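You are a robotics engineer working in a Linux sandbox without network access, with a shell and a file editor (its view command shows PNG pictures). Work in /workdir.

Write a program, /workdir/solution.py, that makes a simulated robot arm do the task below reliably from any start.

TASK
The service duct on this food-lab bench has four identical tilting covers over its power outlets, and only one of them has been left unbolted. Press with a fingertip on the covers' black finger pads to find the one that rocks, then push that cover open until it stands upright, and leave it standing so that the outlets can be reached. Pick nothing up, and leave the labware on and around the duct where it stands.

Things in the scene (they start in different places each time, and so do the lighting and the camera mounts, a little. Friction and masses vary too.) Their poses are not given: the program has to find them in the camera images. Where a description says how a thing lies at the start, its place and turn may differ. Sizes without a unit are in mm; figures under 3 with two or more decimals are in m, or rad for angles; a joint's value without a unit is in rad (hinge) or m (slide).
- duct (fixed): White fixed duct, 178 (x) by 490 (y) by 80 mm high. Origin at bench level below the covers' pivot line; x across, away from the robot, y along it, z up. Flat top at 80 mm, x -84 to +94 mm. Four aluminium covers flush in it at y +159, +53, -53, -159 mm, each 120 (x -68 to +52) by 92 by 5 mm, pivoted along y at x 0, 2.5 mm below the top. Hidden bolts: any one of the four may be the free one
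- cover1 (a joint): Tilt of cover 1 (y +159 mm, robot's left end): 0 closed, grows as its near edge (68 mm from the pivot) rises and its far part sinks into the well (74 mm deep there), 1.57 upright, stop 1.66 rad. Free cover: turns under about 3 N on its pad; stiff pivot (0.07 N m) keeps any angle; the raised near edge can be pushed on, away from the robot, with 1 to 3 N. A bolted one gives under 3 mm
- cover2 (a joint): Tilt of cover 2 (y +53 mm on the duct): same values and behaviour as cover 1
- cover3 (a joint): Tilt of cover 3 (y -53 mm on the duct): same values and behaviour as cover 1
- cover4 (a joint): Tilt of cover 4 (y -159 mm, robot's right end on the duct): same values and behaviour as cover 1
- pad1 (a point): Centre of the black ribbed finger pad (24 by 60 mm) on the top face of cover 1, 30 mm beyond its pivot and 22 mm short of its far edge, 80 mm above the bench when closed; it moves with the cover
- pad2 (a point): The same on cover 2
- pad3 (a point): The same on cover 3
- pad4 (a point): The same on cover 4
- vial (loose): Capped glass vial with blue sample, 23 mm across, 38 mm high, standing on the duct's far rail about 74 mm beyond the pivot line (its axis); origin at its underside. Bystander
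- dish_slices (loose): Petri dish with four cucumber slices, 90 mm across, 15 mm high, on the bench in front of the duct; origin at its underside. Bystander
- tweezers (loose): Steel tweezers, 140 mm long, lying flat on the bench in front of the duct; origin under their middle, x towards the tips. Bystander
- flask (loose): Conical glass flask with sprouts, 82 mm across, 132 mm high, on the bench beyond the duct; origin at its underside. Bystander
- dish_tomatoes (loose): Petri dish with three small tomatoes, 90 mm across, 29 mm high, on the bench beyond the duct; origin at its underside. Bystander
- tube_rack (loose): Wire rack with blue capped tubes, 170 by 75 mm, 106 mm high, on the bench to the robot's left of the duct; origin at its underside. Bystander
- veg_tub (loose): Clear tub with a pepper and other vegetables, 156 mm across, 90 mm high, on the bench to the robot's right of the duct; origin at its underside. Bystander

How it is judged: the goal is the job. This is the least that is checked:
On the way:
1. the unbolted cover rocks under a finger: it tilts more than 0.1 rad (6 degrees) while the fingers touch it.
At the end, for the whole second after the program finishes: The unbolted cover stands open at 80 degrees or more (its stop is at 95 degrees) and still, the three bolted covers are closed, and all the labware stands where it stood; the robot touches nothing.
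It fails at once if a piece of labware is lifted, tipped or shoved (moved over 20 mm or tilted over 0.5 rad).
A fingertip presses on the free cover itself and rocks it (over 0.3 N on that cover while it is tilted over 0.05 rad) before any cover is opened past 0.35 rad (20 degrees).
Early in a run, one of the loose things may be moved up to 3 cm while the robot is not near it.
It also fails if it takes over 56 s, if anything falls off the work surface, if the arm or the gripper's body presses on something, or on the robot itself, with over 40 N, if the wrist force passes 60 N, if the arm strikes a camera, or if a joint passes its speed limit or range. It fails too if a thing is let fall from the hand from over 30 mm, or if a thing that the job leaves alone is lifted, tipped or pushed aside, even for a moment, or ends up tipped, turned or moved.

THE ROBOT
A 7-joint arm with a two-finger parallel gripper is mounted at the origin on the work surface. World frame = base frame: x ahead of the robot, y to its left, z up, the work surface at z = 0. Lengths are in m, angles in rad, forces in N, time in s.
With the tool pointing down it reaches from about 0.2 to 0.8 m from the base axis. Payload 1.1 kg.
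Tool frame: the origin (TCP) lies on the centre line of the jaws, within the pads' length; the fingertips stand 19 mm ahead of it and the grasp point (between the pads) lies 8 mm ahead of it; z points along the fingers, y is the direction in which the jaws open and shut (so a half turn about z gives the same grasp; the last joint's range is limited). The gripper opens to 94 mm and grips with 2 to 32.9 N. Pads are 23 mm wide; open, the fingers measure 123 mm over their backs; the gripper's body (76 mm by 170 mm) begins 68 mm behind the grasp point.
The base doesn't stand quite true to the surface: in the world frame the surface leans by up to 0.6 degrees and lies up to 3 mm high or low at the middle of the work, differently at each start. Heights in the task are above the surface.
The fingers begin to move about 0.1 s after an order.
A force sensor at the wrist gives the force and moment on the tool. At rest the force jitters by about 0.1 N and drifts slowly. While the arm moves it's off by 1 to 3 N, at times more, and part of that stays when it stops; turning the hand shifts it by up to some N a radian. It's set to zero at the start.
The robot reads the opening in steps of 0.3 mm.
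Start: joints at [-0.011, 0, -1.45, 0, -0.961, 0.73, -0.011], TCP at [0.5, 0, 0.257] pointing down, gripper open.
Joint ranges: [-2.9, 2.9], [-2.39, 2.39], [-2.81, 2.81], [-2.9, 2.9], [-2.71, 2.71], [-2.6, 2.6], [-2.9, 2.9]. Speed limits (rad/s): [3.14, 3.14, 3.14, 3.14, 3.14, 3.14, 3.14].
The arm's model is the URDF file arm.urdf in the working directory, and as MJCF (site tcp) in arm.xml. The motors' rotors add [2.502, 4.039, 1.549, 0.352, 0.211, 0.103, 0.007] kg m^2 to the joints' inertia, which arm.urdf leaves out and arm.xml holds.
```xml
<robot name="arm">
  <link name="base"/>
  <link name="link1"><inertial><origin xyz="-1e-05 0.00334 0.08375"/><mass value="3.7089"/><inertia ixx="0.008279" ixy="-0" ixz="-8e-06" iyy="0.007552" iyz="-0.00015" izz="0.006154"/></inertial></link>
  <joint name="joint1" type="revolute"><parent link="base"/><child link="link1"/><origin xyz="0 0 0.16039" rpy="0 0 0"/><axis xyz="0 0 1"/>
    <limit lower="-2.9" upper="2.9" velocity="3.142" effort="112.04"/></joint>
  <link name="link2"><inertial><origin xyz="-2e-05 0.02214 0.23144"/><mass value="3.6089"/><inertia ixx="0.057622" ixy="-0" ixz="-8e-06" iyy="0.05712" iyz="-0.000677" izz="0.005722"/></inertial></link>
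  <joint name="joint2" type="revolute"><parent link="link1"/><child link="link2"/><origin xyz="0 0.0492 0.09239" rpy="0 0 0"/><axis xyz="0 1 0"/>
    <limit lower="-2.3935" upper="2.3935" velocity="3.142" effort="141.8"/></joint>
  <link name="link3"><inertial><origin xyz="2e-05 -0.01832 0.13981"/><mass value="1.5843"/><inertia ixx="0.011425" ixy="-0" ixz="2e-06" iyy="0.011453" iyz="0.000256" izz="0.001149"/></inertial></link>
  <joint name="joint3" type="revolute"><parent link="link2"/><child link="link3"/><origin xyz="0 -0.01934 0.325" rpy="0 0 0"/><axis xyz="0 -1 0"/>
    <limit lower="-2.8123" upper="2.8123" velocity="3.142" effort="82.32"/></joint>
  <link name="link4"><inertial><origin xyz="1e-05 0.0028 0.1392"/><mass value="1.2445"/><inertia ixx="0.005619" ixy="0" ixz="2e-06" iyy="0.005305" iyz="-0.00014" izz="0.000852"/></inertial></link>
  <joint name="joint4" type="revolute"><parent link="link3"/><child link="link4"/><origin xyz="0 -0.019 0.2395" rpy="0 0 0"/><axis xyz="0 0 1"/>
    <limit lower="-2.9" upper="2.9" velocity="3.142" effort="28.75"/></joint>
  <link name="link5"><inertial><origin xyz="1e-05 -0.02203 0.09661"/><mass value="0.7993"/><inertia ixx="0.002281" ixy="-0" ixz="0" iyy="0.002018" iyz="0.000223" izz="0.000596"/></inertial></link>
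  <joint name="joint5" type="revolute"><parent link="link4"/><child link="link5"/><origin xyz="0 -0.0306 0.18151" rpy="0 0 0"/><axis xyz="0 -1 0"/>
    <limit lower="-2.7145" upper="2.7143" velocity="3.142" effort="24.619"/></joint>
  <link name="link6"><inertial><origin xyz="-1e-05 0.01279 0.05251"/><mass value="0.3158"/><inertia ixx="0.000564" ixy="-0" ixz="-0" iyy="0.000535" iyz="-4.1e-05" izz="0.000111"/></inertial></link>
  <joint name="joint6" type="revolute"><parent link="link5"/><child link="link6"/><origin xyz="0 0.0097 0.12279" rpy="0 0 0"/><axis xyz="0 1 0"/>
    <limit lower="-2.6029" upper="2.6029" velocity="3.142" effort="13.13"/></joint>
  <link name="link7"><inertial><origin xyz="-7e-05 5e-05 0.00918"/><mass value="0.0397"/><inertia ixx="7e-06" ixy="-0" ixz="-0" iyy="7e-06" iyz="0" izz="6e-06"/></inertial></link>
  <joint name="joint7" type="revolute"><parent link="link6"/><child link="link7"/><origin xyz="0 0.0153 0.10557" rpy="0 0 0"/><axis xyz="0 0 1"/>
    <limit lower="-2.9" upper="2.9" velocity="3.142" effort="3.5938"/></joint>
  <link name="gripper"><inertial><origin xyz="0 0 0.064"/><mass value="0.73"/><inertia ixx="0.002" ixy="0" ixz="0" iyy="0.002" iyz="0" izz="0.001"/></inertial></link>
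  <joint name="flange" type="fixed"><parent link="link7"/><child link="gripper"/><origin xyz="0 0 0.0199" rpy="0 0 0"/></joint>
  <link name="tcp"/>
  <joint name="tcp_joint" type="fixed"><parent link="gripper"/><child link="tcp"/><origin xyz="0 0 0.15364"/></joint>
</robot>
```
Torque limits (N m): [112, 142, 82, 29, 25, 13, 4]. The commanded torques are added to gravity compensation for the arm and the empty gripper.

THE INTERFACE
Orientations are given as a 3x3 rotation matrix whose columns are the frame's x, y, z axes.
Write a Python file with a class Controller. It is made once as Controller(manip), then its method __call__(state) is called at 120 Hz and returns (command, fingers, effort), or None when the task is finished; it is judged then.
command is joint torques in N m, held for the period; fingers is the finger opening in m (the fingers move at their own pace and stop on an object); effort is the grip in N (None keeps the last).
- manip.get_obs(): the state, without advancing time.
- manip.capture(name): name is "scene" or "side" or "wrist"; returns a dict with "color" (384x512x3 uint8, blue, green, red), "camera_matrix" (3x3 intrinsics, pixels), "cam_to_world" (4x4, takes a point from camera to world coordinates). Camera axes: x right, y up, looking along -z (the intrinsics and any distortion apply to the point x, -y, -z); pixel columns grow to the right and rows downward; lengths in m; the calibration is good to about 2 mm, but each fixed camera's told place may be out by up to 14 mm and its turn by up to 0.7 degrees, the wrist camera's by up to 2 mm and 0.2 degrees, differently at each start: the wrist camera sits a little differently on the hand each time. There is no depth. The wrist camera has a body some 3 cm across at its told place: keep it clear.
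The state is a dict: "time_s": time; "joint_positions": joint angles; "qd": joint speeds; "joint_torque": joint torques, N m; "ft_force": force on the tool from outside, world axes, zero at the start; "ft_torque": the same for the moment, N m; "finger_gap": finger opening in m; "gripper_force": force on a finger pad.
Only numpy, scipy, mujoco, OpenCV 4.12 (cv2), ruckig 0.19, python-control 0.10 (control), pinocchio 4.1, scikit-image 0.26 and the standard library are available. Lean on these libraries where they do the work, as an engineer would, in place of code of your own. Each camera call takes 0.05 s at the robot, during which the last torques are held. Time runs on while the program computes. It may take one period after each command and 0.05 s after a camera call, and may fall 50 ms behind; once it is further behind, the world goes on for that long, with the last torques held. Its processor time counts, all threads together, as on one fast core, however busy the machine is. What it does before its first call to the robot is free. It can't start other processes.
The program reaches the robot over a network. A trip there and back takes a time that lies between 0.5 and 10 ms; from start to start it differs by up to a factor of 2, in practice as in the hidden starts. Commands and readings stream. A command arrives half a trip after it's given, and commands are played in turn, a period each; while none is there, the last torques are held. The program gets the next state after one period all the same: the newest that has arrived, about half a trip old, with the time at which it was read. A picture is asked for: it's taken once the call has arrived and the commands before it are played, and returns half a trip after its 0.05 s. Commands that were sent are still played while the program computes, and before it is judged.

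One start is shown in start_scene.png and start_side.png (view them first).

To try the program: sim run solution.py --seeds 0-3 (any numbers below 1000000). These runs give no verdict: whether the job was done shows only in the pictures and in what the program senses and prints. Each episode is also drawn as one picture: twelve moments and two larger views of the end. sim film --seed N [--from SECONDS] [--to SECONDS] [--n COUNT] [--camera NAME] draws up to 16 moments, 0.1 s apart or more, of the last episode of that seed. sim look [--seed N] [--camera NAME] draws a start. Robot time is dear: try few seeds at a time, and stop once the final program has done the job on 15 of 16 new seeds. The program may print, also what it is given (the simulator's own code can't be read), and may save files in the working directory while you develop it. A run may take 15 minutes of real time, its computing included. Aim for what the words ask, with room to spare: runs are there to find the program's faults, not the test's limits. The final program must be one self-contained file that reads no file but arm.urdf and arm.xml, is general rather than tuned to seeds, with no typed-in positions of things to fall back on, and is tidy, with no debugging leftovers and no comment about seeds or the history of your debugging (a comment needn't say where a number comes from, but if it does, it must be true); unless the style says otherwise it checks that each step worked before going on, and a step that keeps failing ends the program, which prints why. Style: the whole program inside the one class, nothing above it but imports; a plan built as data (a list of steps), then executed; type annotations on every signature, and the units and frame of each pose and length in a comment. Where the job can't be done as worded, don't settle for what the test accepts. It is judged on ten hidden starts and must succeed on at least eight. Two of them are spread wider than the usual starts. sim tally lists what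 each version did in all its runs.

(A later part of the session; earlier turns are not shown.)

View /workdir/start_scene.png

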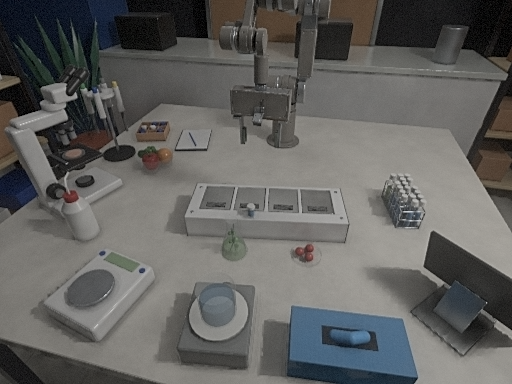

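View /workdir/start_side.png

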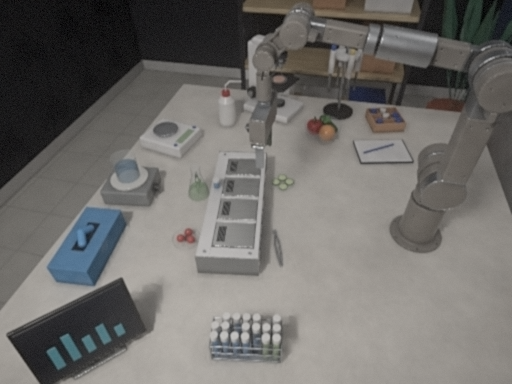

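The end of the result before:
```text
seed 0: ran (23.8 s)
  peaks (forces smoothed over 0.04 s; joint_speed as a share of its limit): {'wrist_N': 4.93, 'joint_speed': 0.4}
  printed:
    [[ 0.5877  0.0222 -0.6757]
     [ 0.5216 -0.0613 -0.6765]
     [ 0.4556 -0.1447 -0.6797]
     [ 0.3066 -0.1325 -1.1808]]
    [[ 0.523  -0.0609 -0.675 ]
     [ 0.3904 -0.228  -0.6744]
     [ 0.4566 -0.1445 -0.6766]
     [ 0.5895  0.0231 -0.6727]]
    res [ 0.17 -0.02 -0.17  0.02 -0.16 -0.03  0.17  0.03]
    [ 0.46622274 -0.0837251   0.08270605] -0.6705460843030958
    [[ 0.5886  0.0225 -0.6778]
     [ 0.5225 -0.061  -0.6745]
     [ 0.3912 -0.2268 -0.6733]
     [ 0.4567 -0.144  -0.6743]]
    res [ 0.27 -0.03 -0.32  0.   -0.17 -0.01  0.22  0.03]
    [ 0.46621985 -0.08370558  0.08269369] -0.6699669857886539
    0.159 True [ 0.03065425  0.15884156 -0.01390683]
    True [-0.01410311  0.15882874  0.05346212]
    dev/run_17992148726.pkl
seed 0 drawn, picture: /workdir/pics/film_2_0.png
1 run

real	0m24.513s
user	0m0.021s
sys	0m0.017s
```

```bash
cd /workdir; cat > dev/p.py <<'E'
import pickle,glob,sys,numpy as np,cv2
import matplotlib; matplotlib.use('Agg'); import matplotlib.pyplot as plt
from scipy.spatial.transform import Rotation as R
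f=sorted(glob.glob('dev/run_*.pkl'))[int(sys.argv[1]) if len(sys.argv)>1 else -1]
sh,L,o,yaw=pickle.load(open(f,'rb'));Q=R.from_euler('z',yaw).as_matrix()
fig,a=plt.subplots(4,1,figsize=(16,12),sharex=True);t=L[:,0]
a[0].plot(t,(L[:,5:8]-o)@Q*1e3);a[0].set_ylim(-100,100);a[1].plot(t,(L[:,5:8]-L[:,2:5])@Q*1e3);a[2].plot(t,L[:,8:11]@Q);a[3].plot(t,L[:,11:18]*1e3)
for x in a:x.grid()
plt.tight_layout();plt.savefig('dev/b.png')
w=[c['color'] for c in sh]
while len(w)%3:w.append(w[0]*0)
cv2.imwrite('dev/a.png',np.vstack([np.hstack(w[i:i+3]) for i in range(0,len(w),3)]))
E
python3 dev/p.py
```

View /workdir/dev/a.png

View /workdir/dev/b.png

View /workdir/pics/film_2_0.png

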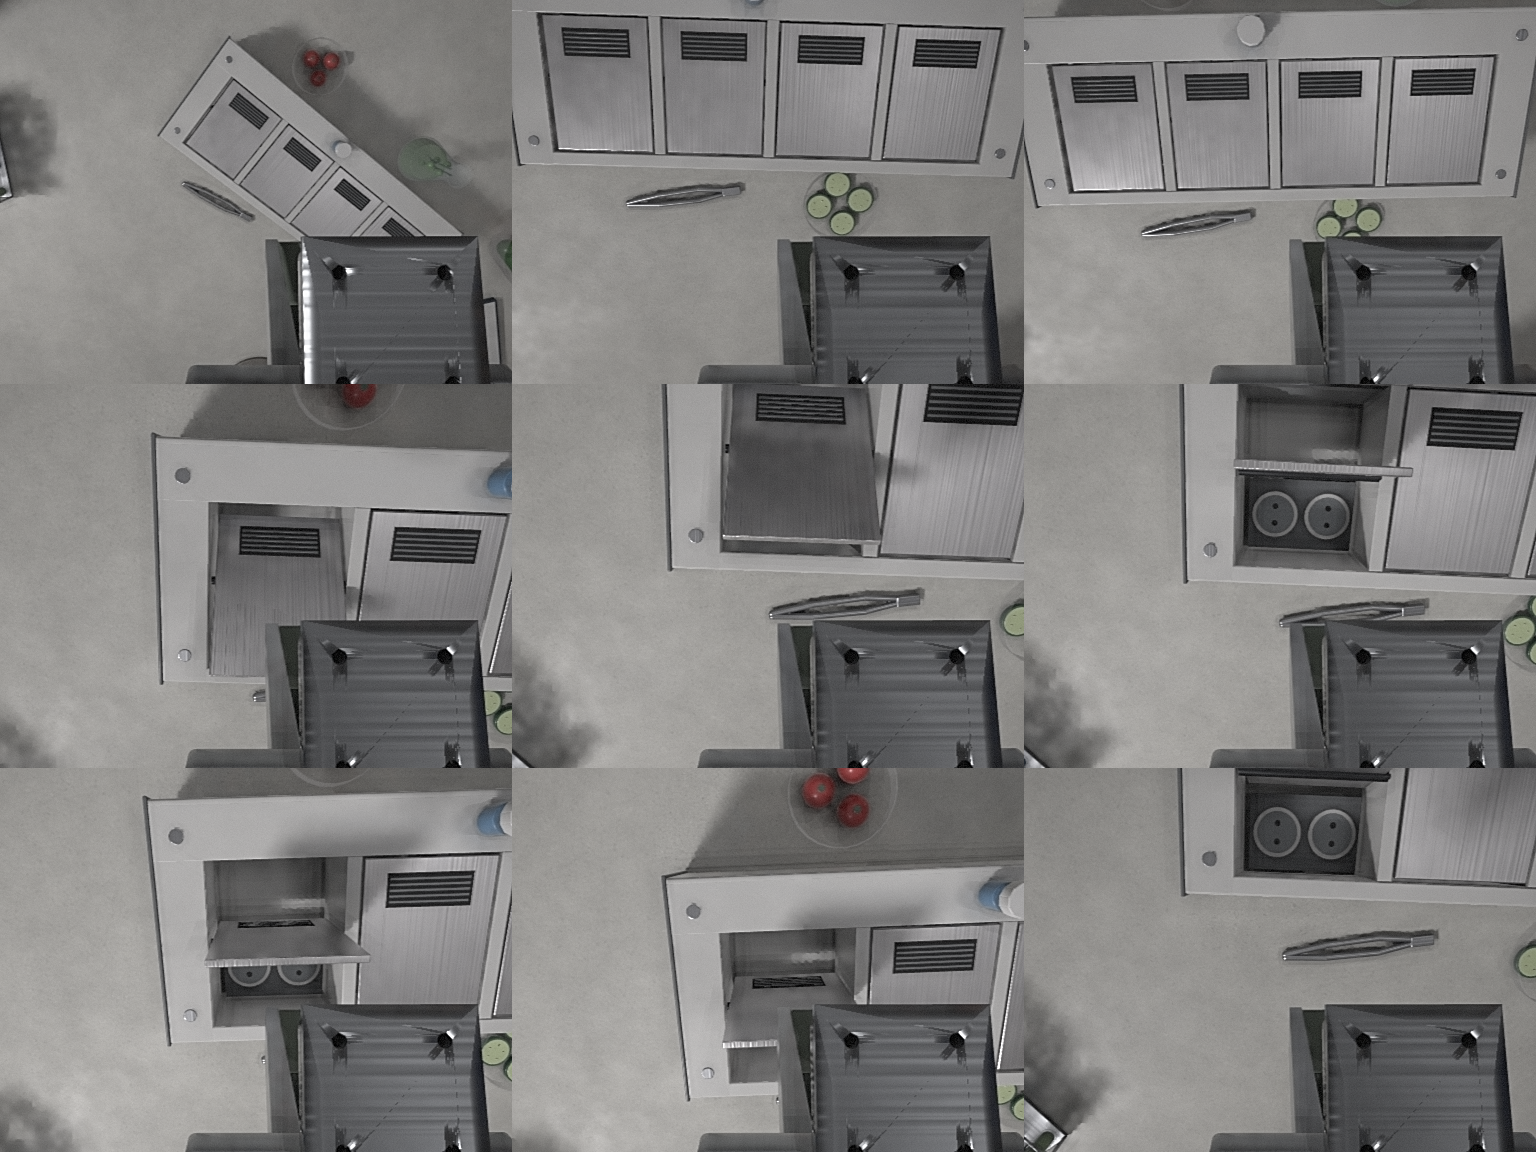

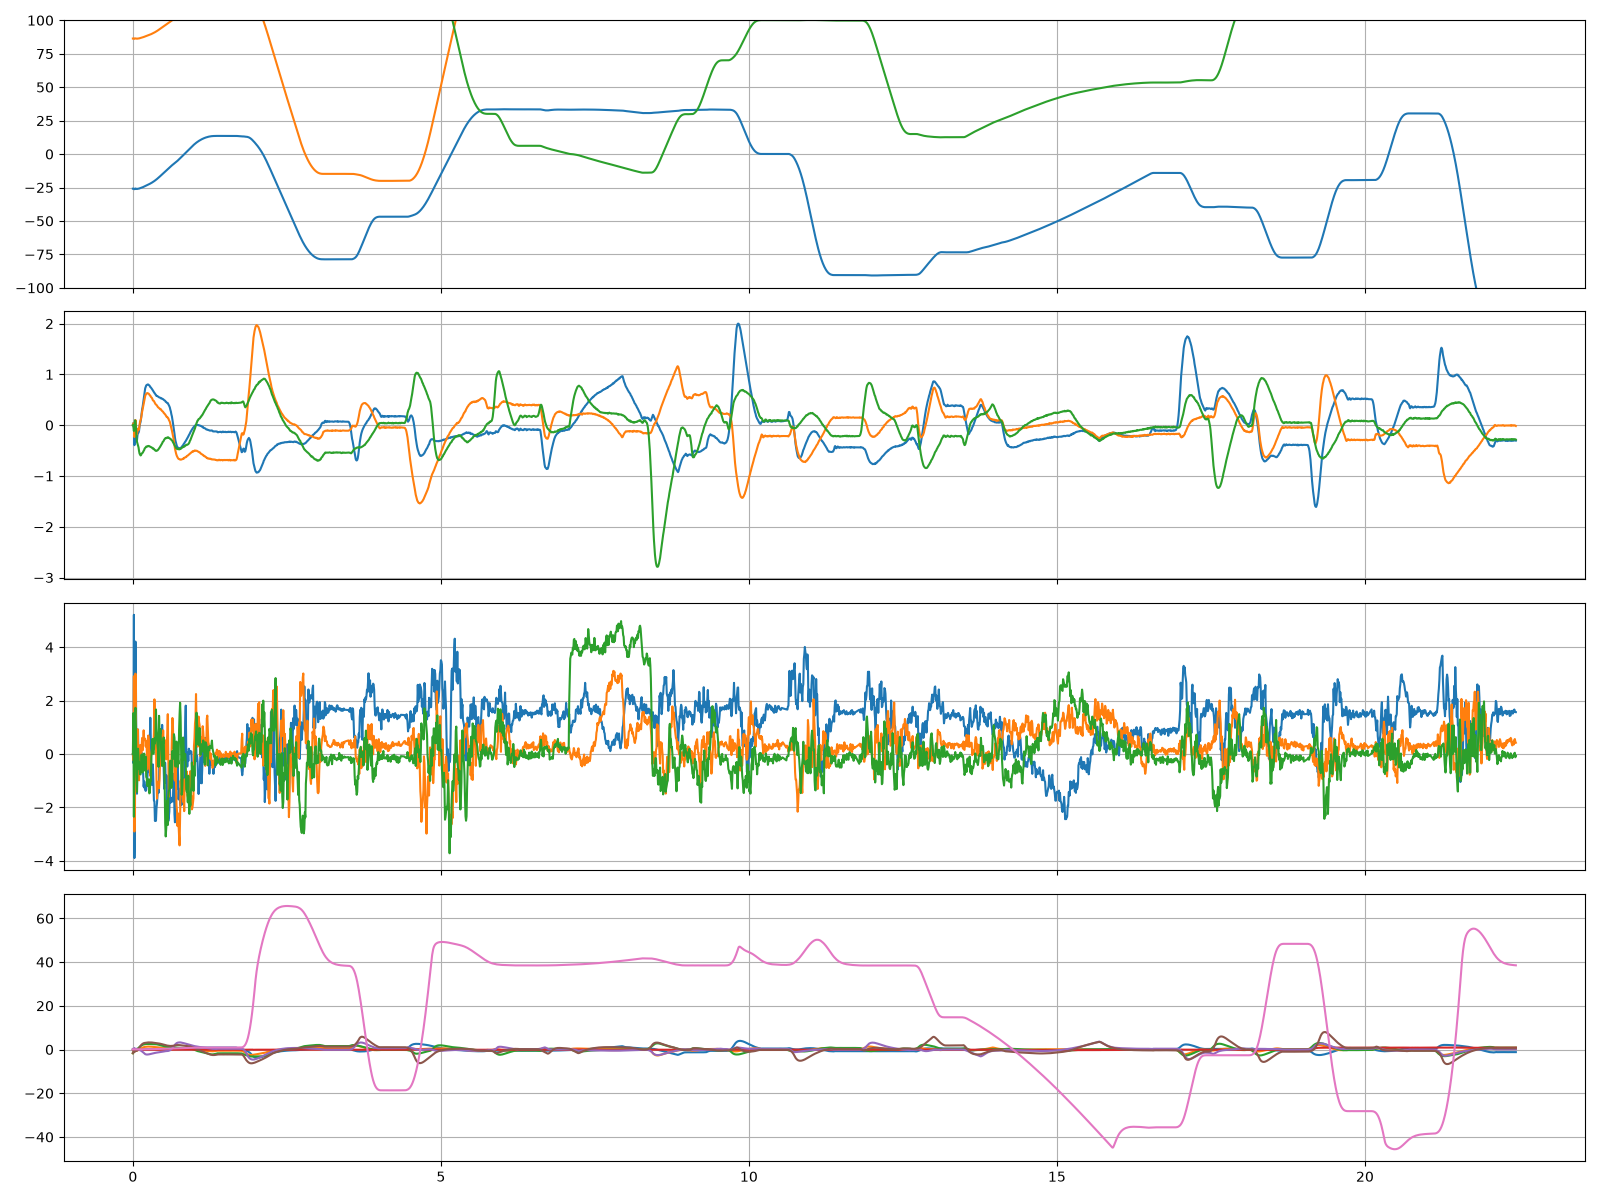

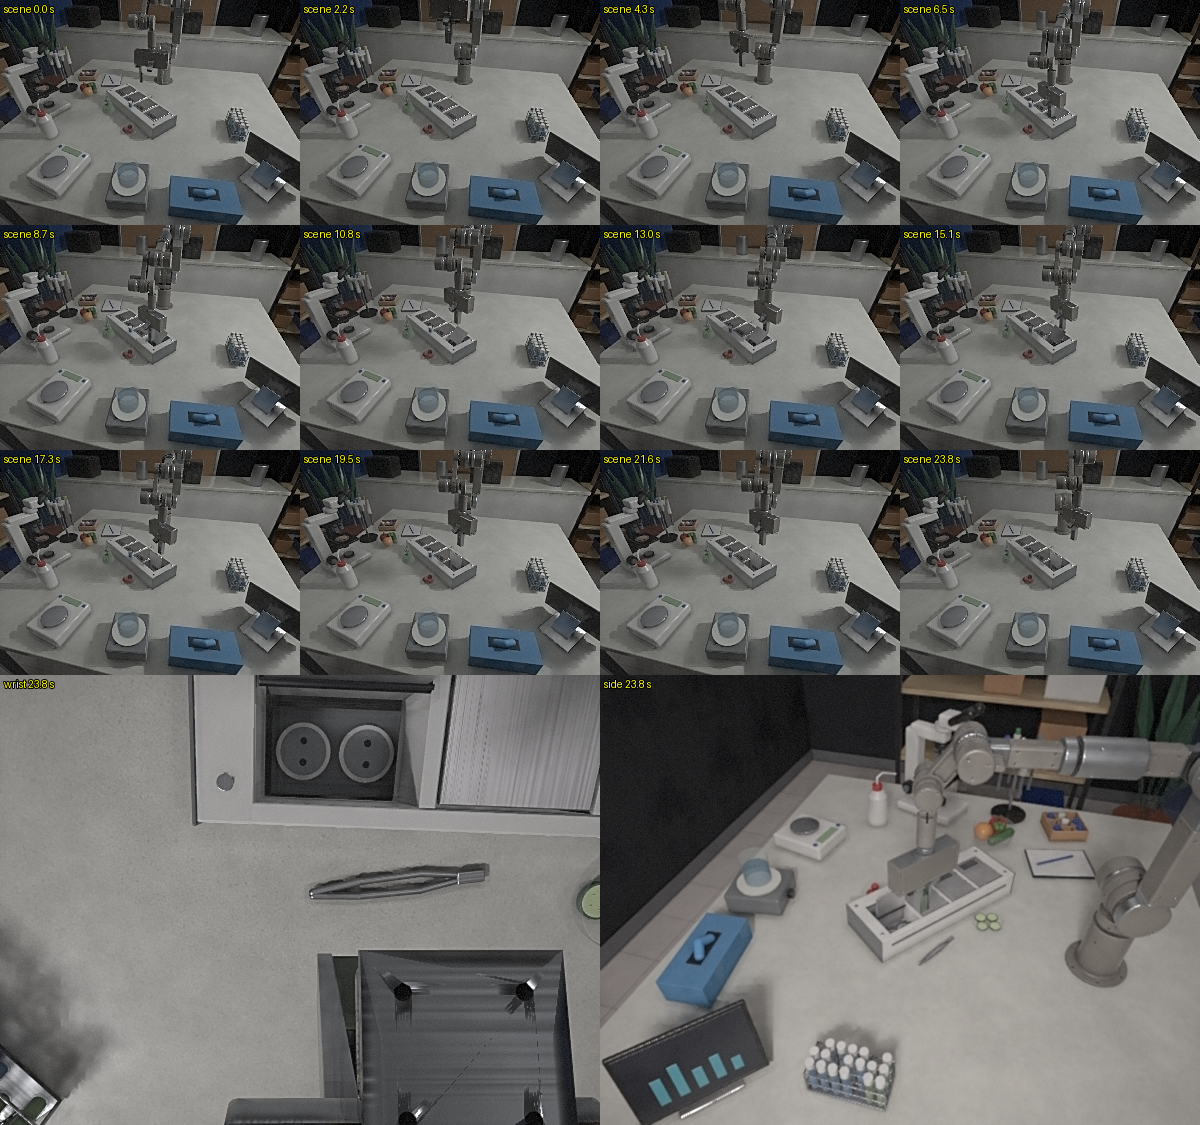

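```bash
cd /workdir; cat > dev/t.py <<'E'
import pickle,glob,sys,numpy as np,cv2
from scipy.spatial.transform import Rotation as R
from scipy.ndimage import map_coordinates as mc
import matplotlib; matplotlib.use('Agg'); import matplotlib.pyplot as plt
sh,L,o,yaw=pickle.load(open(sorted(glob.glob('dev/run_*.pkl'))[0],'rb'));Q=R.from_euler('z',yaw).as_matrix()
fig,a=plt.subplots(4,2,figsize=(16,16))
for k,i in enumerate([4,5,6,7]):
    c=sh[i];P=c['camera_matrix']@np.linalg.inv(c['cam_to_world']@np.diag([1,-1,-1,1]))[:3];g=cv2.cvtColor(c['color'],6).astype(float)
    def px(t,p):
        w=o+(R.from_euler('y',t).apply(p)+[0,.159,-.0025])@Q.T;u=w@P[:,:3].T+P[:,3];return u[:,:2]/u[:,2:]
    def samp(im,t,p): u=px(t,p);return mc(im,[u[:,1],u[:,0]],order=1)
    X,Y=np.meshgrid(np.arange(.0065,.052,.001),np.arange(-.039,.04,.002));pts=np.c_[X.ravel(),Y.ravel(),np.full(X.size,.0025)]
    m=((abs(X-.03)<.012)&(abs(Y)<.03)).ravel()
    T=np.radians(np.arange(0,97,.25));s=[-np.corrcoef(samp(g,t,pts),m)[0,1] for t in T]
    gy=abs(cv2.Sobel(cv2.GaussianBlur(g,(0,0),.7),-1,0,1));ys=np.linspace(-.044,.044,45)
    e=np.array([[samp(gy,t,np.c_[ys*0-.068,ys,ys*0+z]).mean() for z in(-.0025,.0025)] for t in T]);e=np.sqrt(e.prod(1))
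    a[k,0].plot(np.degrees(T),s,np.degrees(T),e/e.max());a[k,0].grid();print(np.degrees(T[np.argmax(s)]),max(s),np.degrees(T[np.argmax(e)]))
    t=T[np.argmax(e*np.array(s))];a[k,1].imshow(g,cmap='gray');u=px(t,np.array([[-.068,-.046,.0025],[-.068,.046,.0025],[.052,.046,.0025],[.052,-.046,.0025],[-.068,-.046,.0025]]));a[k,1].plot(*u.T,'r',lw=.6);a[k,1].set_xlim(150,450);a[k,1].set_ylim(300,0)
plt.tight_layout();plt.savefig('dev/b.png')
E
python3 dev/t.py
```

View /workdir/dev/b.png

```text
38.0 0.6907948263608871 39.0
84.25 0.4263772808436296 90.0
89.75 0.8338490286711632 90.0
89.75 0.8930687469149885 89.75
```

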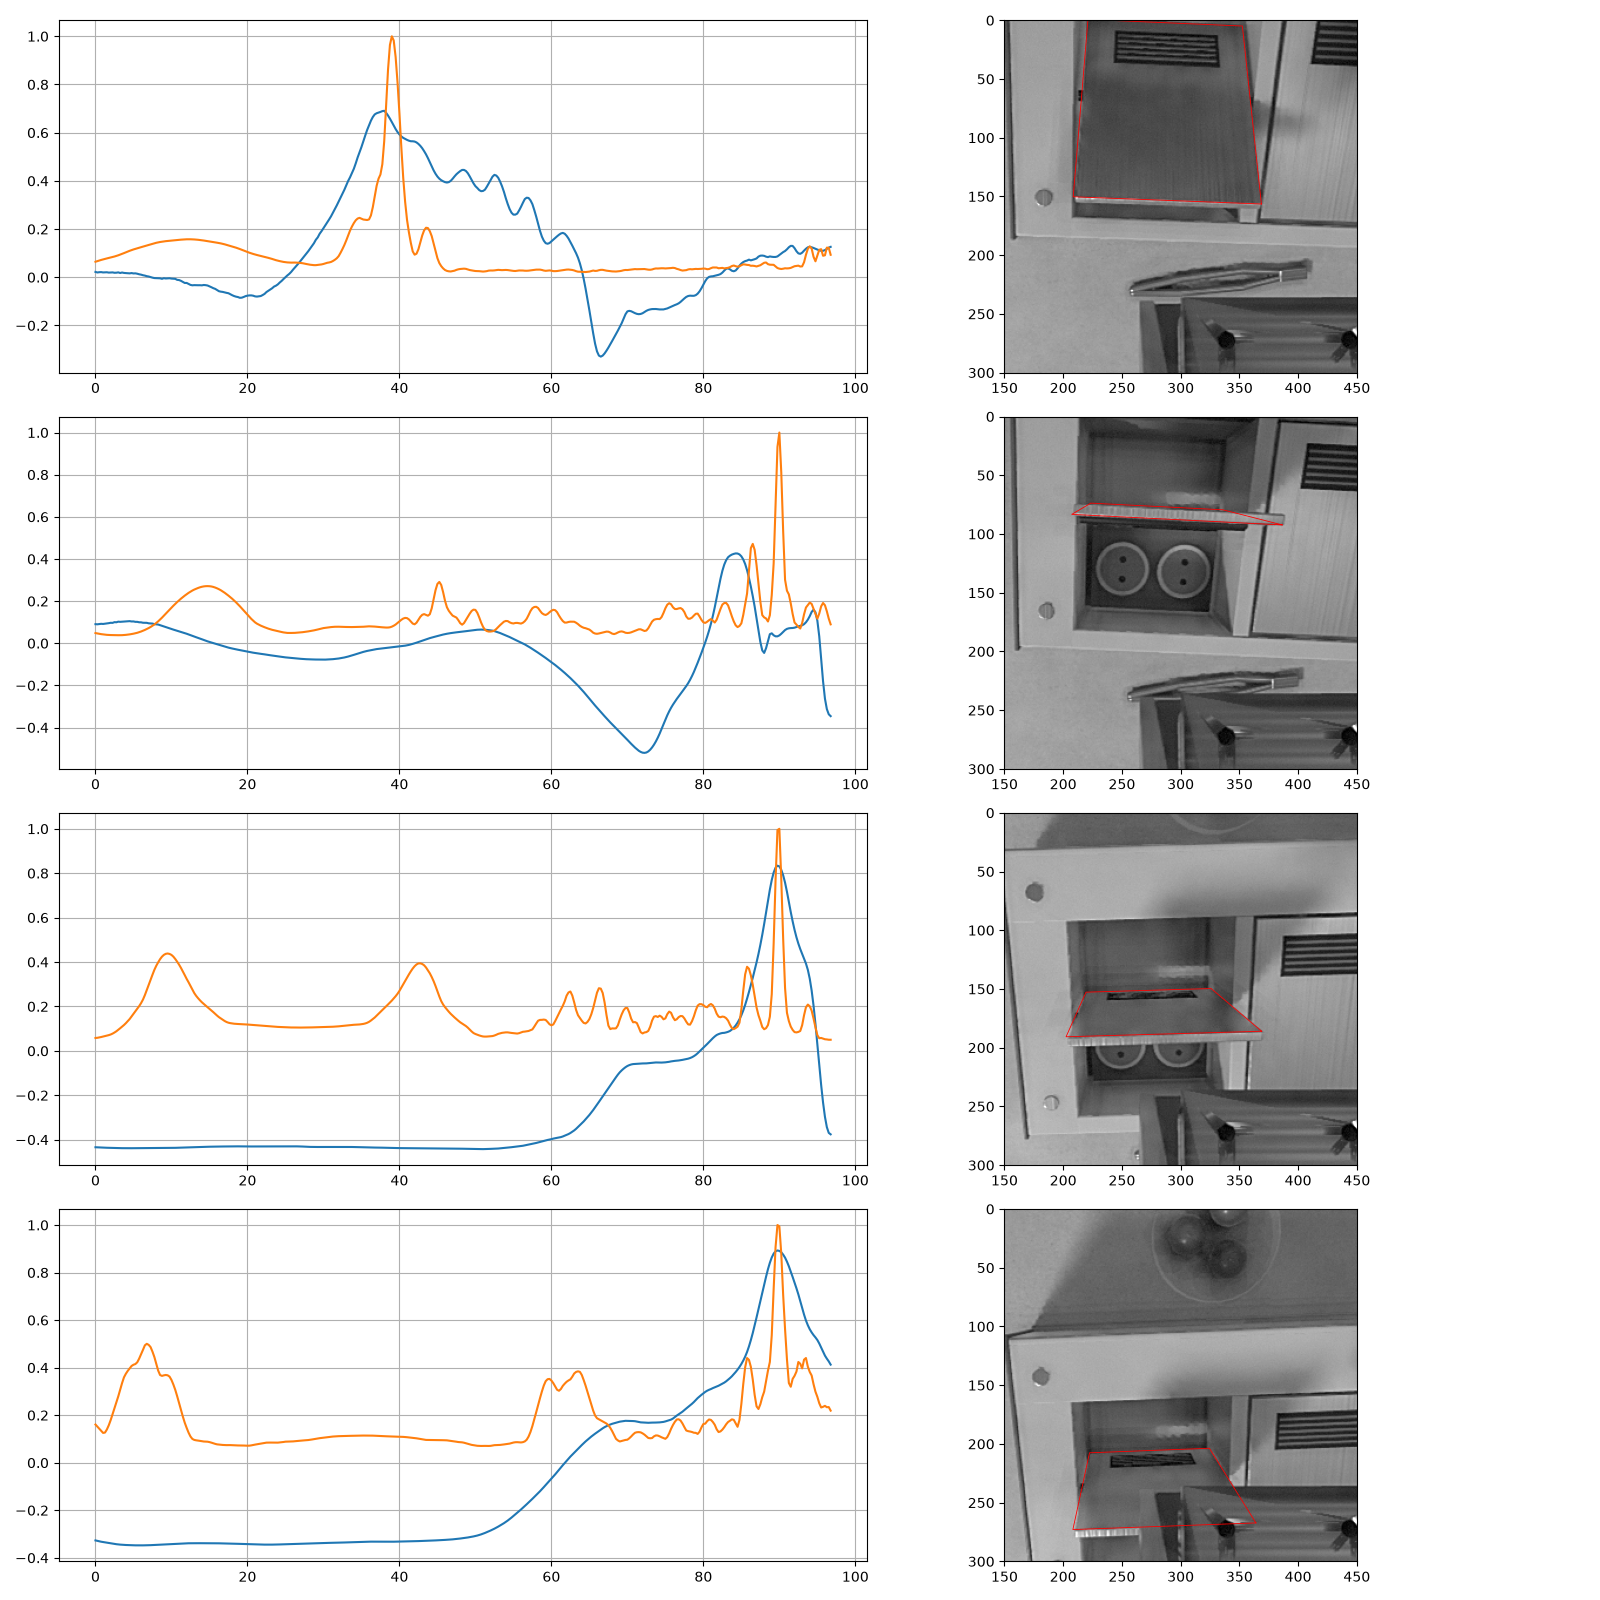

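```bash
cd /workdir; cat > solution.py <<'E'
from collections import deque
from typing import Any, Callable, Generator, NamedTuple, Optional

import cv2
import mujoco
import numpy as np
import ruckig
from numpy.typing import ArrayLike
from scipy.optimize import least_squares
from scipy.spatial.transform import Rotation


class Controller:
    """Finds the unbolted duct cover by pressing on the pads, then pushes it upright.

    The shut fingers point straight down throughout and act as one fingertip.
    Lengths are in m, angles in rad, forces in N, times in s. Frames:
      world: the robot's base frame.
      duct:  origin on the duct's top face over the middle of the pivot line;
             x across it away from the robot, y along it, z up.
      cover: origin on the pivot in the middle of one cover; the duct's axes when it is closed.
    "tip" is the middle of the fingers' end face; "yaw" is a turn about world z.
    """

    Action = Generator[np.ndarray, None, Any]  # yields joint torques (N m), one set a period
    Shot = tuple[np.ndarray, np.ndarray]  # grey picture, 3x4 projection from world (m) to pixels

    class Step(NamedTuple):
        name: str
        action: Callable[[], Generator]
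        tries: int

    class StepFailed(Exception):
        """A step did not do what it should have; the message says why."""

    DT = 1 / 120  # s, control period
    LAST_RETRY_TIME = 42.0  # s, no retry begins later than this

    # The duct.
    DUCT_HEIGHT = 0.080  # m, top face above the bench
    COVER_Y = (0.159, 0.053, -0.053, -0.159)  # m, duct frame
    COVER_PITCH = 0.106  # m along duct y
    COVER_NEAR, COVER_FAR = -0.068, 0.052  # m, cover frame x of its two edges
    HALF_THICKNESS = 0.0025  # m, from the pivot to either face of a cover
    PAD_X = 0.030  # m, cover frame x of the pad's centre
    PAD_SIZE = np.array([0.024, 0.060])  # m along cover x and y

    # The hand.
    TIP_AHEAD = 0.019  # m from the TCP along tool z
    TIP_HALF_WIDTH = 0.0115  # m along tool x
    SHUT_GAP = 0.002  # m, widest opening that counts as shut
    GRIP = 20.0  # N

    # Places of the tip for pictures. The wrist camera is about 0.08 m further along duct x,
    # 0.02 m further along duct y and 0.15 m higher.
    SEARCH_VIEWS = ((0.55, 0.0, 0.50), (0.42, -0.18, 0.50), (0.45, 0.18, 0.50), (0.66, 0.0, 0.38))  # m, world
    WIDE_VIEW = (-0.09, -0.02, 0.36)  # m, duct frame
    CLOSE_VIEW = (-0.047, -0.02, 0.21)  # m, duct frame: the camera is over the row of pads
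    TILT_VIEW = (0.02, -0.02, 0.11)  # m, duct frame, y from the cover's middle: faces the sunken pad

    # Pressing and pushing.
    HOVER_Z = 0.030  # m, duct frame: the tip passes over closed covers
    CLEAR_Z = 0.095  # m, duct frame: the tip passes over an upright cover
    TOUCH_RANGE = 0.007  # m along duct z, searched above and below a pad's seen height
    PRESS_X = 0.022  # m, cover frame x where the tip's near edge bears on the pad
    ROCK_TILT = 0.65  # rad, reached by pressing
    CATCH_TILT = 0.45  # rad, where the push begins, short of the rocked cover's edge
    BEHIND_X = -0.090  # m, duct frame: the tip passes down behind a cover at any tilt
    OVERLAP = (0.018, 0.010)  # m, tip below the raised edge at the start and end of the push
    LOWEST_PUSH_Z = 0.010  # m, duct frame
    UPRIGHT = np.pi / 2  # rad
    UPRIGHT_MARGIN = np.radians(4.0)  # rad, most that the cover may stay short of upright
    STOP_TILT = 1.66  # rad
    TOUCH_FORCE, BLOCKED_FORCE, BUMP_FORCE = 1.8, 10.0, 25.0  # N
    TRAVEL_SPEED, NEAR_SPEED, PUSH_SPEED, PRESS_SPEED = 0.30, 0.10, 0.025, 0.012  # m/s
    ACCELERATION, JERK = 0.8, 6.0  # m/s^2, m/s^3
    TURN_LENGTH = 0.25  # m of travel that take as long as 1 rad of yaw

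    # The joint servo.
    BANDWIDTH, DAMPING, INTEGRAL_RATE = 22.0, 0.85, 4.0  # rad/s, ratio, 1/s
    INTEGRAL_LIMIT = np.array([0.01, 0.01, 0.01, 0.01, 0.01, 0.01, 0.03])  # rad
    FRICTION = np.array([7.0, 8.0, 5.0, 0.3, 1.05, 0.62, 0.14])  # N m, a little under the joints' own
    TORQUE_LIMIT = np.array([112.0, 141.0, 82.0, 28.0, 24.0, 13.0, 3.5])  # N m
    JOINT_SPEED, JOINT_ACCELERATION = 2.0, 6.0  # rad/s, rad/s^2

    def __init__(self, manip: Any) -> None:
        self.manip = manip
        self.model = mujoco.MjModel.from_xml_path("arm.xml")
        self.data = mujoco.MjData(self.model)
        self.state = manip.get_obs()

        self.q_ref = np.array(self.state["joint_positions"])  # rad
        self.qd_ref = np.zeros(7)  # rad/s
        self.integral = np.zeros(7)  # rad
        self.tip, axes, _ = self._kinematics(self.q_ref)  # m, world: the commanded tip
        self.yaw = float(np.arctan2(-axes[0, 1], axes[1, 1]))  # rad, world: the commanded yaw
        self.forces = deque(maxlen=5)  # N, world: the newest wrist readings
        self.force_zero = np.zeros(3)  # N, world

        self.duct_origin = np.full(3, np.nan)  # m, world; set from pictures
        self.duct_yaw = np.nan  # rad, world; set from pictures
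        self.cover_y = np.nan  # m, duct frame: the free cover; set by pressing
        self.push_tilt = self.UPRIGHT  # rad, where the push ends

        plan = [
            self.Step("shut the fingers", self._shut_fingers, 2),
            self.Step("find the duct", self._find_duct, 2),
            self.Step("measure the duct", self._measure_duct, 3),
            self.Step("find the free cover", self._find_free_cover, 2),
            self.Step("stand the cover upright", self._stand_cover, 3),
            self.Step("withdraw", self._withdraw, 2),
        ]
        self.program = self._execute(plan)

    def __call__(self, state: dict) -> Optional[tuple[np.ndarray, float, float]]:
        self.state = state
        self.forces.append(np.array(state["ft_force"]))
        torque = next(self.program, None)
        return None if torque is None else (torque, 0.0, self.GRIP)

    def _execute(self, plan: list[Step]) -> Action:
        """Runs the steps in turn; one that keeps failing ends the program."""
        for step in plan:
            for attempt in range(1, step.tries + 1):
                try:
                    yield from step.action()
                    break
                except self.StepFailed as reason:
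                    print(f"'{step.name}' failed on try {attempt}: {reason}")
                yield from self._rise()
                if attempt == step.tries or self.state["time_s"] > self.LAST_RETRY_TIME:
                    print(f"Stopping: could not {step.name}.")
                    return
        print("Done.")

    # ---- Steps ----

    def _shut_fingers(self) -> Action:
        for _ in range(20):
            yield from self._hold(0.1)
            if self.state["finger_gap"] < self.SHUT_GAP:
                return
        raise self.StepFailed("the fingers stay open")

    def _find_duct(self) -> Action:
        """Looks down on the bench until the four pads show in one picture."""
        for view in self.SEARCH_VIEWS:
            yield from self._move(np.array(view), 0.0)
            row = self._pad_row((yield from self._photograph()))
            if 2 <= len(row) < 4:
                self._place_duct(row)
                yield from self._move_over_duct(self.WIDE_VIEW)
                row = self._pad_row((yield from self._photograph()))
            if len(row) == 4:
                self._place_duct(row)
                return
        raise self.StepFailed("no row of four pads is in sight")

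    def _measure_duct(self) -> Action:
        """Fits the duct's place, height and yaw to a close picture of the pads."""
        yield from self._move_over_duct(self.CLOSE_VIEW)
        shot = yield from self._photograph()
        row = self._pad_row(shot)
        if len(row) != 4:
            raise self.StepFailed(f"{len(row)} of the four pads seen")
        pixels = self._project(shot[1], row)
        pads = np.array([[self.PAD_X, y, 0.0] for y in self.COVER_Y])  # m, duct frame

        def misfit(pose: np.ndarray) -> np.ndarray:
            """Pixel errors for a pose: origin (m, world), then yaw (rad)."""
            return (self._project(shot[1], pose[:3] + pads @ self._turn(pose[3]).T) - pixels).ravel()

        fit = least_squares(misfit, np.append(self.duct_origin, self.duct_yaw), method="lm")
        if np.abs(fit.fun).max() > 2.0 or abs(fit.x[2] - self.DUCT_HEIGHT) > 0.015:
            raise self.StepFailed("the pads seen do not fit the duct's shape")
        self.duct_origin, self.duct_yaw = fit.x[:3], float(fit.x[3])
        print(f"Duct top at {self.duct_origin.round(4)} m, yaw {np.degrees(self.duct_yaw):.1f} deg.")

    def _find_free_cover(self) -> Action:
        """Presses the pads in turn and leaves the cover that gives way rocked part open."""
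        for number, y in enumerate(self.COVER_Y, start=1):
            hover = (self.PRESS_X + self.TIP_HALF_WIDTH, y, self.HOVER_Z)  # m, duct frame
            yield from self._move_over_duct(hover)
            rocked, travel = yield from self._press_pad(y)
            yield from self._move_over_duct(hover, self.NEAR_SPEED)
            print(f"Cover {number} is {'free' if rocked else 'bolted'}: the tip sank {1000 * travel:.1f} mm.")
            if rocked:
                self.cover_y = y
                return
        raise self.StepFailed("none of the covers gave way")

    def _stand_cover(self) -> Action:
        """Pushes the raised edge along its arc, then reads the cover's tilt from a picture."""
        y = self.cover_y

        def arc(share: float) -> tuple[np.ndarray, float]:
            """The tip (m, world) and yaw. The overlap shrinks, so that friction lifts the edge."""
            tilt = self.CATCH_TILT + share * (self.push_tilt - self.CATCH_TILT)
            x, _, z = self._on_cover(tilt, y, (self.COVER_NEAR, 0.0, -self.HALF_THICKNESS))  # m, duct frame
            z = max(z - np.interp(share, (0, 1), self.OVERLAP), self.LOWEST_PUSH_Z)
            return self._to_world((x - self.TIP_HALF_WIDTH, y, z)), self.duct_yaw

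        yield from self._rise()
        yield from self._move_over_duct((self.BEHIND_X, y, self.CLEAR_Z))
        yield from self._move_over_duct((self.BEHIND_X, y, self.HOVER_Z / 2))
        yield from self._move(*arc(0.0), self.NEAR_SPEED / 2)
        yield from self._tare()
        length = -self.COVER_NEAR * (self.push_tilt - self.CATCH_TILT)  # m along the arc
        if (yield from self._follow(arc, length, self.PUSH_SPEED, self.BLOCKED_FORCE)):
            yield from self._hold(0.2)
        back_off = self._to_duct(self.tip) - (0.025, 0.0, 0.0)  # m, duct frame
        yield from self._move_over_duct(back_off, self.NEAR_SPEED)
        yield from self._rise()

        yield from self._move_over_duct(np.add(self.TILT_VIEW, (0.0, y, 0.0)))
        tilt, match = self._read_tilt((yield from self._photograph()))
        if match < 0.5:
            raise self.StepFailed(f"the cover's tilt cannot be read (match {match:.2f})")
        print(f"The cover stands at {np.degrees(tilt):.1f} deg (match {match:.2f}).")
        if tilt < self.UPRIGHT - self.UPRIGHT_MARGIN:
            self.push_tilt = min(self.push_tilt + self.UPRIGHT - tilt, self.STOP_TILT)
            raise self.StepFailed("the cover is short of upright")

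    def _withdraw(self) -> Action:
        """Takes the hand up and back, out of the way of the outlets."""
        yield from self._move_over_duct((self.BEHIND_X / 2, self.cover_y, 2 * self.CLEAR_Z))
        yield from self._hold(0.4)
        if np.linalg.norm(self._felt_tip() - self.tip) > 0.01:
            raise self.StepFailed("the hand did not arrive")

    def _press_pad(self, y: float) -> Action:
        """Presses the pad at y (m, duct frame); returns whether it rocked and how far it sank (m)."""
        x = self.PRESS_X + self.TIP_HALF_WIDTH  # m, duct frame
        yield from self._move_over_duct((x, y, self.TOUCH_RANGE), self.NEAR_SPEED)
        yield from self._tare()

        def descent(share: float) -> tuple[np.ndarray, float]:
            """The tip (m, world) and yaw, straight down through the pad's seen height."""
            return self._to_world((x, y, self.TOUCH_RANGE * (1 - 2 * share))), self.duct_yaw

        if (yield from self._follow(descent, 2 * self.TOUCH_RANGE, self.PRESS_SPEED, self.TOUCH_FORCE)):
            raise self.StepFailed("the fingertip did not meet the pad")
        pad_z = self._felt_tip()[2]  # m, world
        offset = (self.TIP_HALF_WIDTH, 0.0, self._to_duct(self.tip)[2])  # m, duct frame

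        def arc(share: float) -> tuple[np.ndarray, float]:
            """The tip (m, world) and yaw, staying on one spot of the pad as the cover turns."""
            spot = self._on_cover(share * self.ROCK_TILT, y, (self.PRESS_X, 0.0, self.HALF_THICKNESS))
            return self._to_world(spot + offset), self.duct_yaw

        length = self.PRESS_X * self.ROCK_TILT  # m along the arc
        yield from self._follow(arc, length, self.PRESS_SPEED, self.BLOCKED_FORCE)
        travel = pad_z - self._felt_tip()[2]  # m, downwards
        return travel > self.PRESS_X * np.sin(self.CATCH_TILT), travel

    # ---- Frames ----

    @staticmethod
    def _turn(yaw: float) -> np.ndarray:
        """Rotation matrix for a yaw (rad)."""
        return Rotation.from_euler("z", yaw).as_matrix()

    def _to_world(self, points: ArrayLike) -> np.ndarray:
        """Duct frame to world (m)."""
        return self.duct_origin + np.asarray(points) @ self._turn(self.duct_yaw).T

    def _to_duct(self, points: np.ndarray) -> np.ndarray:
        """World to duct frame (m)."""
        return (points - self.duct_origin) @ self._turn(self.duct_yaw)

    def _on_cover(self, tilt: float, y: float, points: ArrayLike) -> np.ndarray:
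        """Cover frame to duct frame (m), for the cover at y (m, duct frame) with a tilt (rad)."""
        return Rotation.from_euler("y", tilt).apply(points) + (0.0, y, -self.HALF_THICKNESS)

    # ---- Vision ----

    def _photograph(self) -> Action:
        """Lets the arm settle and returns a Shot from the wrist camera."""
        yield from self._hold(0.3)
        picture = self.manip.capture("wrist")
        world_to_optical = np.linalg.inv(picture["cam_to_world"] @ np.diag([1.0, -1.0, -1.0, 1.0]))
        grey = cv2.cvtColor(picture["color"], cv2.COLOR_BGR2GRAY).astype(np.float32)
        return grey, picture["camera_matrix"] @ world_to_optical[:3]

    @staticmethod
    def _project(camera: np.ndarray, points: np.ndarray) -> np.ndarray:
        """Pixels of points (m, world)."""
        pixels = points @ camera[:, :3].T + camera[:, 3]
        return pixels[:, :2] / pixels[:, 2:]

    def _dark_patches(self, shot: Shot) -> list[tuple[np.ndarray, np.ndarray]]:
        """Dark, pad-sized patches at the duct's height: centre (m, world xy) and long axis of each."""
        grey, camera = shot
        cells, cell = 700, 0.001  # a map of the level plane at the duct's top; m a cell
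        plane = camera @ np.array([[1, 0, 0], [0, 1, 0], [0, 0, self.DUCT_HEIGHT], [0, 0, 1]])
        middle = np.linalg.solve(plane, [grey.shape[1] / 2, grey.shape[0] / 3, 1])
        corner = middle[:2] / middle[2] - cells * cell / 2  # m, world xy
        grid = np.array([[cell, 0, corner[0]], [0, cell, corner[1]], [0, 0, 1]])
        view = cv2.warpPerspective(grey, plane @ grid, (cells, cells), flags=cv2.INTER_LINEAR | cv2.WARP_INVERSE_MAP)
        # Remove the pads' light ribs, then the dark seams, then the uneven lighting.
        view = cv2.morphologyEx(view, cv2.MORPH_OPEN, cv2.getStructuringElement(cv2.MORPH_ELLIPSE, (5, 5)))
        view = cv2.morphologyEx(view, cv2.MORPH_CLOSE, cv2.getStructuringElement(cv2.MORPH_ELLIPSE, (7, 7)))
        shade = view / (cv2.morphologyEx(view, cv2.MORPH_CLOSE, np.ones((41, 41), np.uint8)) + 1)

        found = {}
        for level in np.arange(0.35, 0.9, 0.1):
            outlines, _ = cv2.findContours((shade < level).astype(np.uint8), cv2.RETR_LIST, cv2.CHAIN_APPROX_SIMPLE)
            for outline in outlines:
                m = cv2.moments(outline)
                if m["m00"] * cell**2 < self.PAD_SIZE.prod() / 2:
                    continue
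                spread, axes = np.linalg.eigh(np.array([[m["mu20"], m["mu11"]], [m["mu11"], m["mu02"]]]) / m["m00"])
                size_error = np.abs((np.sqrt(12 * spread) + 1) * cell - self.PAD_SIZE).max()  # m
                if size_error < 0.006:
                    found[size_error] = corner + cell * np.array([m["m10"], m["m01"]]) / m["m00"], axes[:, 1]
        patches = []
        for size_error in sorted(found):
            centre, axis = found[size_error]
            if all(np.linalg.norm(centre - other) > self.PAD_SIZE[0] for other, _ in patches):
                patches.append((centre, axis))
        return patches

    def _pad_row(self, shot: Shot) -> np.ndarray:
        """Centres (m, world) of the longest row of patches spaced like the pads, leftmost first."""
        patches = self._dark_patches(shot)
        best = []
        for first, along in patches:
            row = []
            for centre, axis in patches:
                gap = centre - first  # m, world xy
                places = round(gap @ along / self.COVER_PITCH)
                off_place = np.linalg.norm(gap - places * self.COVER_PITCH * along)  # m
                if abs(places) < 4 and off_place <= 0.008 * abs(places) and abs(axis @ along) > 0.98:
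                    row.append((*centre, self.DUCT_HEIGHT))
            best = max(best, row, key=len)
        centres = np.array(best).reshape(-1, 3)
        return centres[np.argsort(-centres[:, 1])]

    def _place_duct(self, row: np.ndarray) -> None:
        """Sets a rough duct frame, centred on a row of pads (m, world, leftmost first)."""
        along = row[0] - row[-1]
        self.duct_yaw = float(np.arctan2(-along[0], along[1]))
        self.duct_origin = row.mean(axis=0) - self._turn(self.duct_yaw) @ (self.PAD_X, 0.0, 0.0)

    def _read_tilt(self, shot: Shot) -> tuple[float, float]:
        """The tilt (rad) at which the free cover's pad best matches the picture, and the correlation."""
        grey, camera = shot
        x, y = np.meshgrid(np.arange(0.007, self.COVER_FAR, 0.002), np.arange(-0.039, 0.040, 0.002))
        face = np.column_stack([x.ravel(), y.ravel(), np.full(x.size, self.HALF_THICKNESS)])  # m, cover frame
        off_pad = (np.abs(face[:, :2] - (self.PAD_X, 0.0)) > self.PAD_SIZE / 2).any(axis=1)
        template = off_pad.astype(np.float32).reshape(x.shape)
        tilts = np.arange(0.0, self.STOP_TILT + 0.02, 0.01)  # rad
        matches = []
        for tilt in tilts:
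            pixels = self._project(camera, self._to_world(self._on_cover(tilt, self.cover_y, face)))
            seen = cv2.remap(grey, pixels.astype(np.float32).reshape(*x.shape, 2), None, cv2.INTER_LINEAR)
            matches.append(cv2.matchTemplate(seen, template, cv2.TM_CCOEFF_NORMED).item())
        return float(tilts[np.argmax(matches)]), max(matches)

    # ---- Motion ----

    def _move_over_duct(self, tip: ArrayLike, speed: float = TRAVEL_SPEED) -> Action:
        """Moves straight to tip (m, duct frame) at speed (m/s), with the hand square to the duct."""
        yield from self._move(self._to_world(tip), self.duct_yaw, speed)

    def _rise(self) -> Action:
        """Lifts the tip straight up until it clears an upright cover."""
        height = self.DUCT_HEIGHT + self.CLEAR_Z  # m, world z
        if self.tip[2] < height:
            yield from self._move(np.append(self.tip[:2], height), self.yaw, force_limit=np.inf)

    def _move(self, tip: np.ndarray, yaw: float, speed: float = TRAVEL_SPEED,
              force_limit: float = BUMP_FORCE) -> Action:
        """Moves straight to tip (m, world) and yaw (rad) at speed (m/s); fails above force_limit (N)."""
        start, start_yaw = self.tip, self.yaw

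        def line(share: float) -> tuple[np.ndarray, float]:
            """The tip (m, world) and yaw."""
            return start + share * (tip - start), start_yaw + share * (yaw - start_yaw)

        length = max(np.linalg.norm(tip - start), self.TURN_LENGTH * abs(yaw - start_yaw), 1e-4)  # m
        if not (yield from self._follow(line, length, speed, force_limit)):
            raise self.StepFailed("the hand ran into something")

    def _follow(self, path: Callable[[float], tuple[np.ndarray, float]], length: float, speed: float,
                force_limit: float) -> Action:
        """Follows a path of a length (m) at speed (m/s); returns False if force_limit (N) stops it."""
        request = ruckig.InputParameter(1)
        request.target_position = [length]
        request.max_velocity, request.max_acceleration, request.max_jerk = [speed], [self.ACCELERATION], [self.JERK]
        timing = ruckig.Trajectory(1)
        ruckig.Ruckig(1).calculate(request, timing)
        for time in np.arange(self.DT, timing.duration + self.DT, self.DT):
            if np.linalg.norm(np.mean(self.forces, axis=0) - self.force_zero) > force_limit:
                return False
            self.tip, self.yaw = path(timing.at_time(min(time, timing.duration))[0][0] / length)
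            yield self._servo()
        return True

    def _hold(self, seconds: float) -> Action:
        for _ in range(round(seconds / self.DT)):
            yield self._servo()

    def _tare(self) -> Action:
        """Comes to rest and takes the wrist force there as zero."""
        yield from self._hold(0.3)
        self.force_zero = np.mean(self.forces, axis=0)

    def _felt_tip(self) -> np.ndarray:
        """The tip (m, world) by the measured joint angles."""
        return self._kinematics(self.state["joint_positions"])[0]

    def _kinematics(self, q: np.ndarray) -> tuple[np.ndarray, np.ndarray, np.ndarray]:
        """The tip (m, world), the tool's axes (world) and the tip's Jacobian at joint angles q (rad)."""
        self.data.qpos[:] = q
        mujoco.mj_kinematics(self.model, self.data)
        mujoco.mj_comPos(self.model, self.data)
        site = self.model.site("tcp")
        axes = self.data.site_xmat[site.id].reshape(3, 3).copy()
        tip = self.data.site_xpos[site.id] + self.TIP_AHEAD * axes[:, 2]
        jacobian = np.zeros((6, 7))
        mujoco.mj_jac(self.model, self.data, jacobian[:3], jacobian[3:], tip, site.bodyid[0])
        return tip, axes, jacobian

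    def _servo(self) -> np.ndarray:
        """Joint torques (N m) for the commanded tip and yaw: damped IK, then inertia-scaled PID."""
        wanted_axes = self._turn(self.yaw) @ np.diag([-1.0, 1.0, -1.0])  # world, pointing down
        q = self.q_ref.copy()
        for _ in range(2):
            tip, axes, jacobian = self._kinematics(q)
            miss = np.append(self.tip - tip, Rotation.from_matrix(wanted_axes @ axes.T).as_rotvec())
            q += jacobian.T @ np.linalg.solve(jacobian @ jacobian.T + 1e-4 * np.eye(6), miss)
        q = np.clip(q, self.model.jnt_range[:, 0] + 0.1, self.model.jnt_range[:, 1] - 0.1)
        qd = np.clip((q - self.q_ref) / self.DT, -self.JOINT_SPEED, self.JOINT_SPEED)
        qdd = np.clip((qd - self.qd_ref) / self.DT, -self.JOINT_ACCELERATION, self.JOINT_ACCELERATION)
        self.q_ref, self.qd_ref = self.q_ref + qd * self.DT, qd

        error = self.q_ref - self.state["joint_positions"]  # rad
        self.integral += self.INTEGRAL_RATE * error * self.DT
        self.integral = np.clip(self.integral, -self.INTEGRAL_LIMIT, self.INTEGRAL_LIMIT)
        acceleration = (qdd + self.BANDWIDTH**2 * (error + self.integral)
                        + 2 * self.DAMPING * self.BANDWIDTH * (qd - self.state["qd"]))
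        torque = np.zeros(7)
        mujoco.mj_makeM(self.model, self.data)
        mujoco.mj_mulM(self.model, self.data, torque, acceleration)
        # Friction is offset in the direction in which each joint has to go.
        torque += self.FRICTION * np.tanh((qd + 4.0 * error) / 0.006)
        return np.clip(torque, -self.TORQUE_LIMIT, self.TORQUE_LIMIT)
E
cat solution.py dev/wrap.txt > dev/rec.py; time sim run dev/rec.py --seeds 1-3; python3 dev/p.py -1
```

```text
seed 1: ran (44.48 s)
  peaks (forces smoothed over 0.04 s; joint_speed as a share of its limit): {'wrist_N': 10.25, 'joint_speed': 0.35}
  printed:
    Duct top at [0.6377 0.0247 0.0791] m, yaw -11.2 deg.
    Cover 1 is bolted: the tip sank 0.5 mm.
    Cover 2 is bolted: the tip sank 0.4 mm.
    Cover 3 is bolted: the tip sank 0.5 mm.
    Cover 4 is free: the tip sank 14.4 mm.
    'stand the cover upright' failed on try 1: the cover's tilt cannot be read (match 0.16)
    'stand the cover upright' failed on try 2: the cover's tilt cannot be read (match 0.17)
    'stand the cover upright' failed on try 3: the cover's tilt cannot be read (match 0.16)
    Stopping: could not stand the cover upright.
    dev/run_17992150778.pkl
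seed 2: ran (20.23 s)
  peaks (forces smoothed over 0.04 s; joint_speed as a share of its limit): {'wrist_N': 5.19, 'joint_speed': 0.35}
  printed:
    Duct top at [ 0.6265 -0.0702  0.0792] m, yaw 5.6 deg.
    Cover 1 is free: the tip sank 14.4 mm.
    The cover stands at 89.4 deg (match 0.54).
    Done.
    dev/run_17992150517.pkl
seed 3: ran (23.62 s)
  peaks (forces smoothed over 0.04 s; joint_speed as a share of its limit): {'wrist_N': 11.19, 'joint_speed': 0.39}
  printed:
    Duct top at [0.4855 0.0366 0.0787] m, yaw 2.3 deg.
    Cover 1 is bolted: the tip sank 0.4 mm.
    Cover 2 is free: the tip sank 13.9 mm.
    The cover stands at 89.4 deg (match 0.69).
    Done.
    dev/run_17992150572.pkl
seed 1 drawn, picture: /workdir/pics/film_5_1.png
seed 2 drawn, picture: /workdir/pics/film_5_2.png
seed 3 drawn, picture: /workdir/pics/film_5_3.png
3 run

real	0m49.778s
user	0m0.031s
sys	0m0.004s
```

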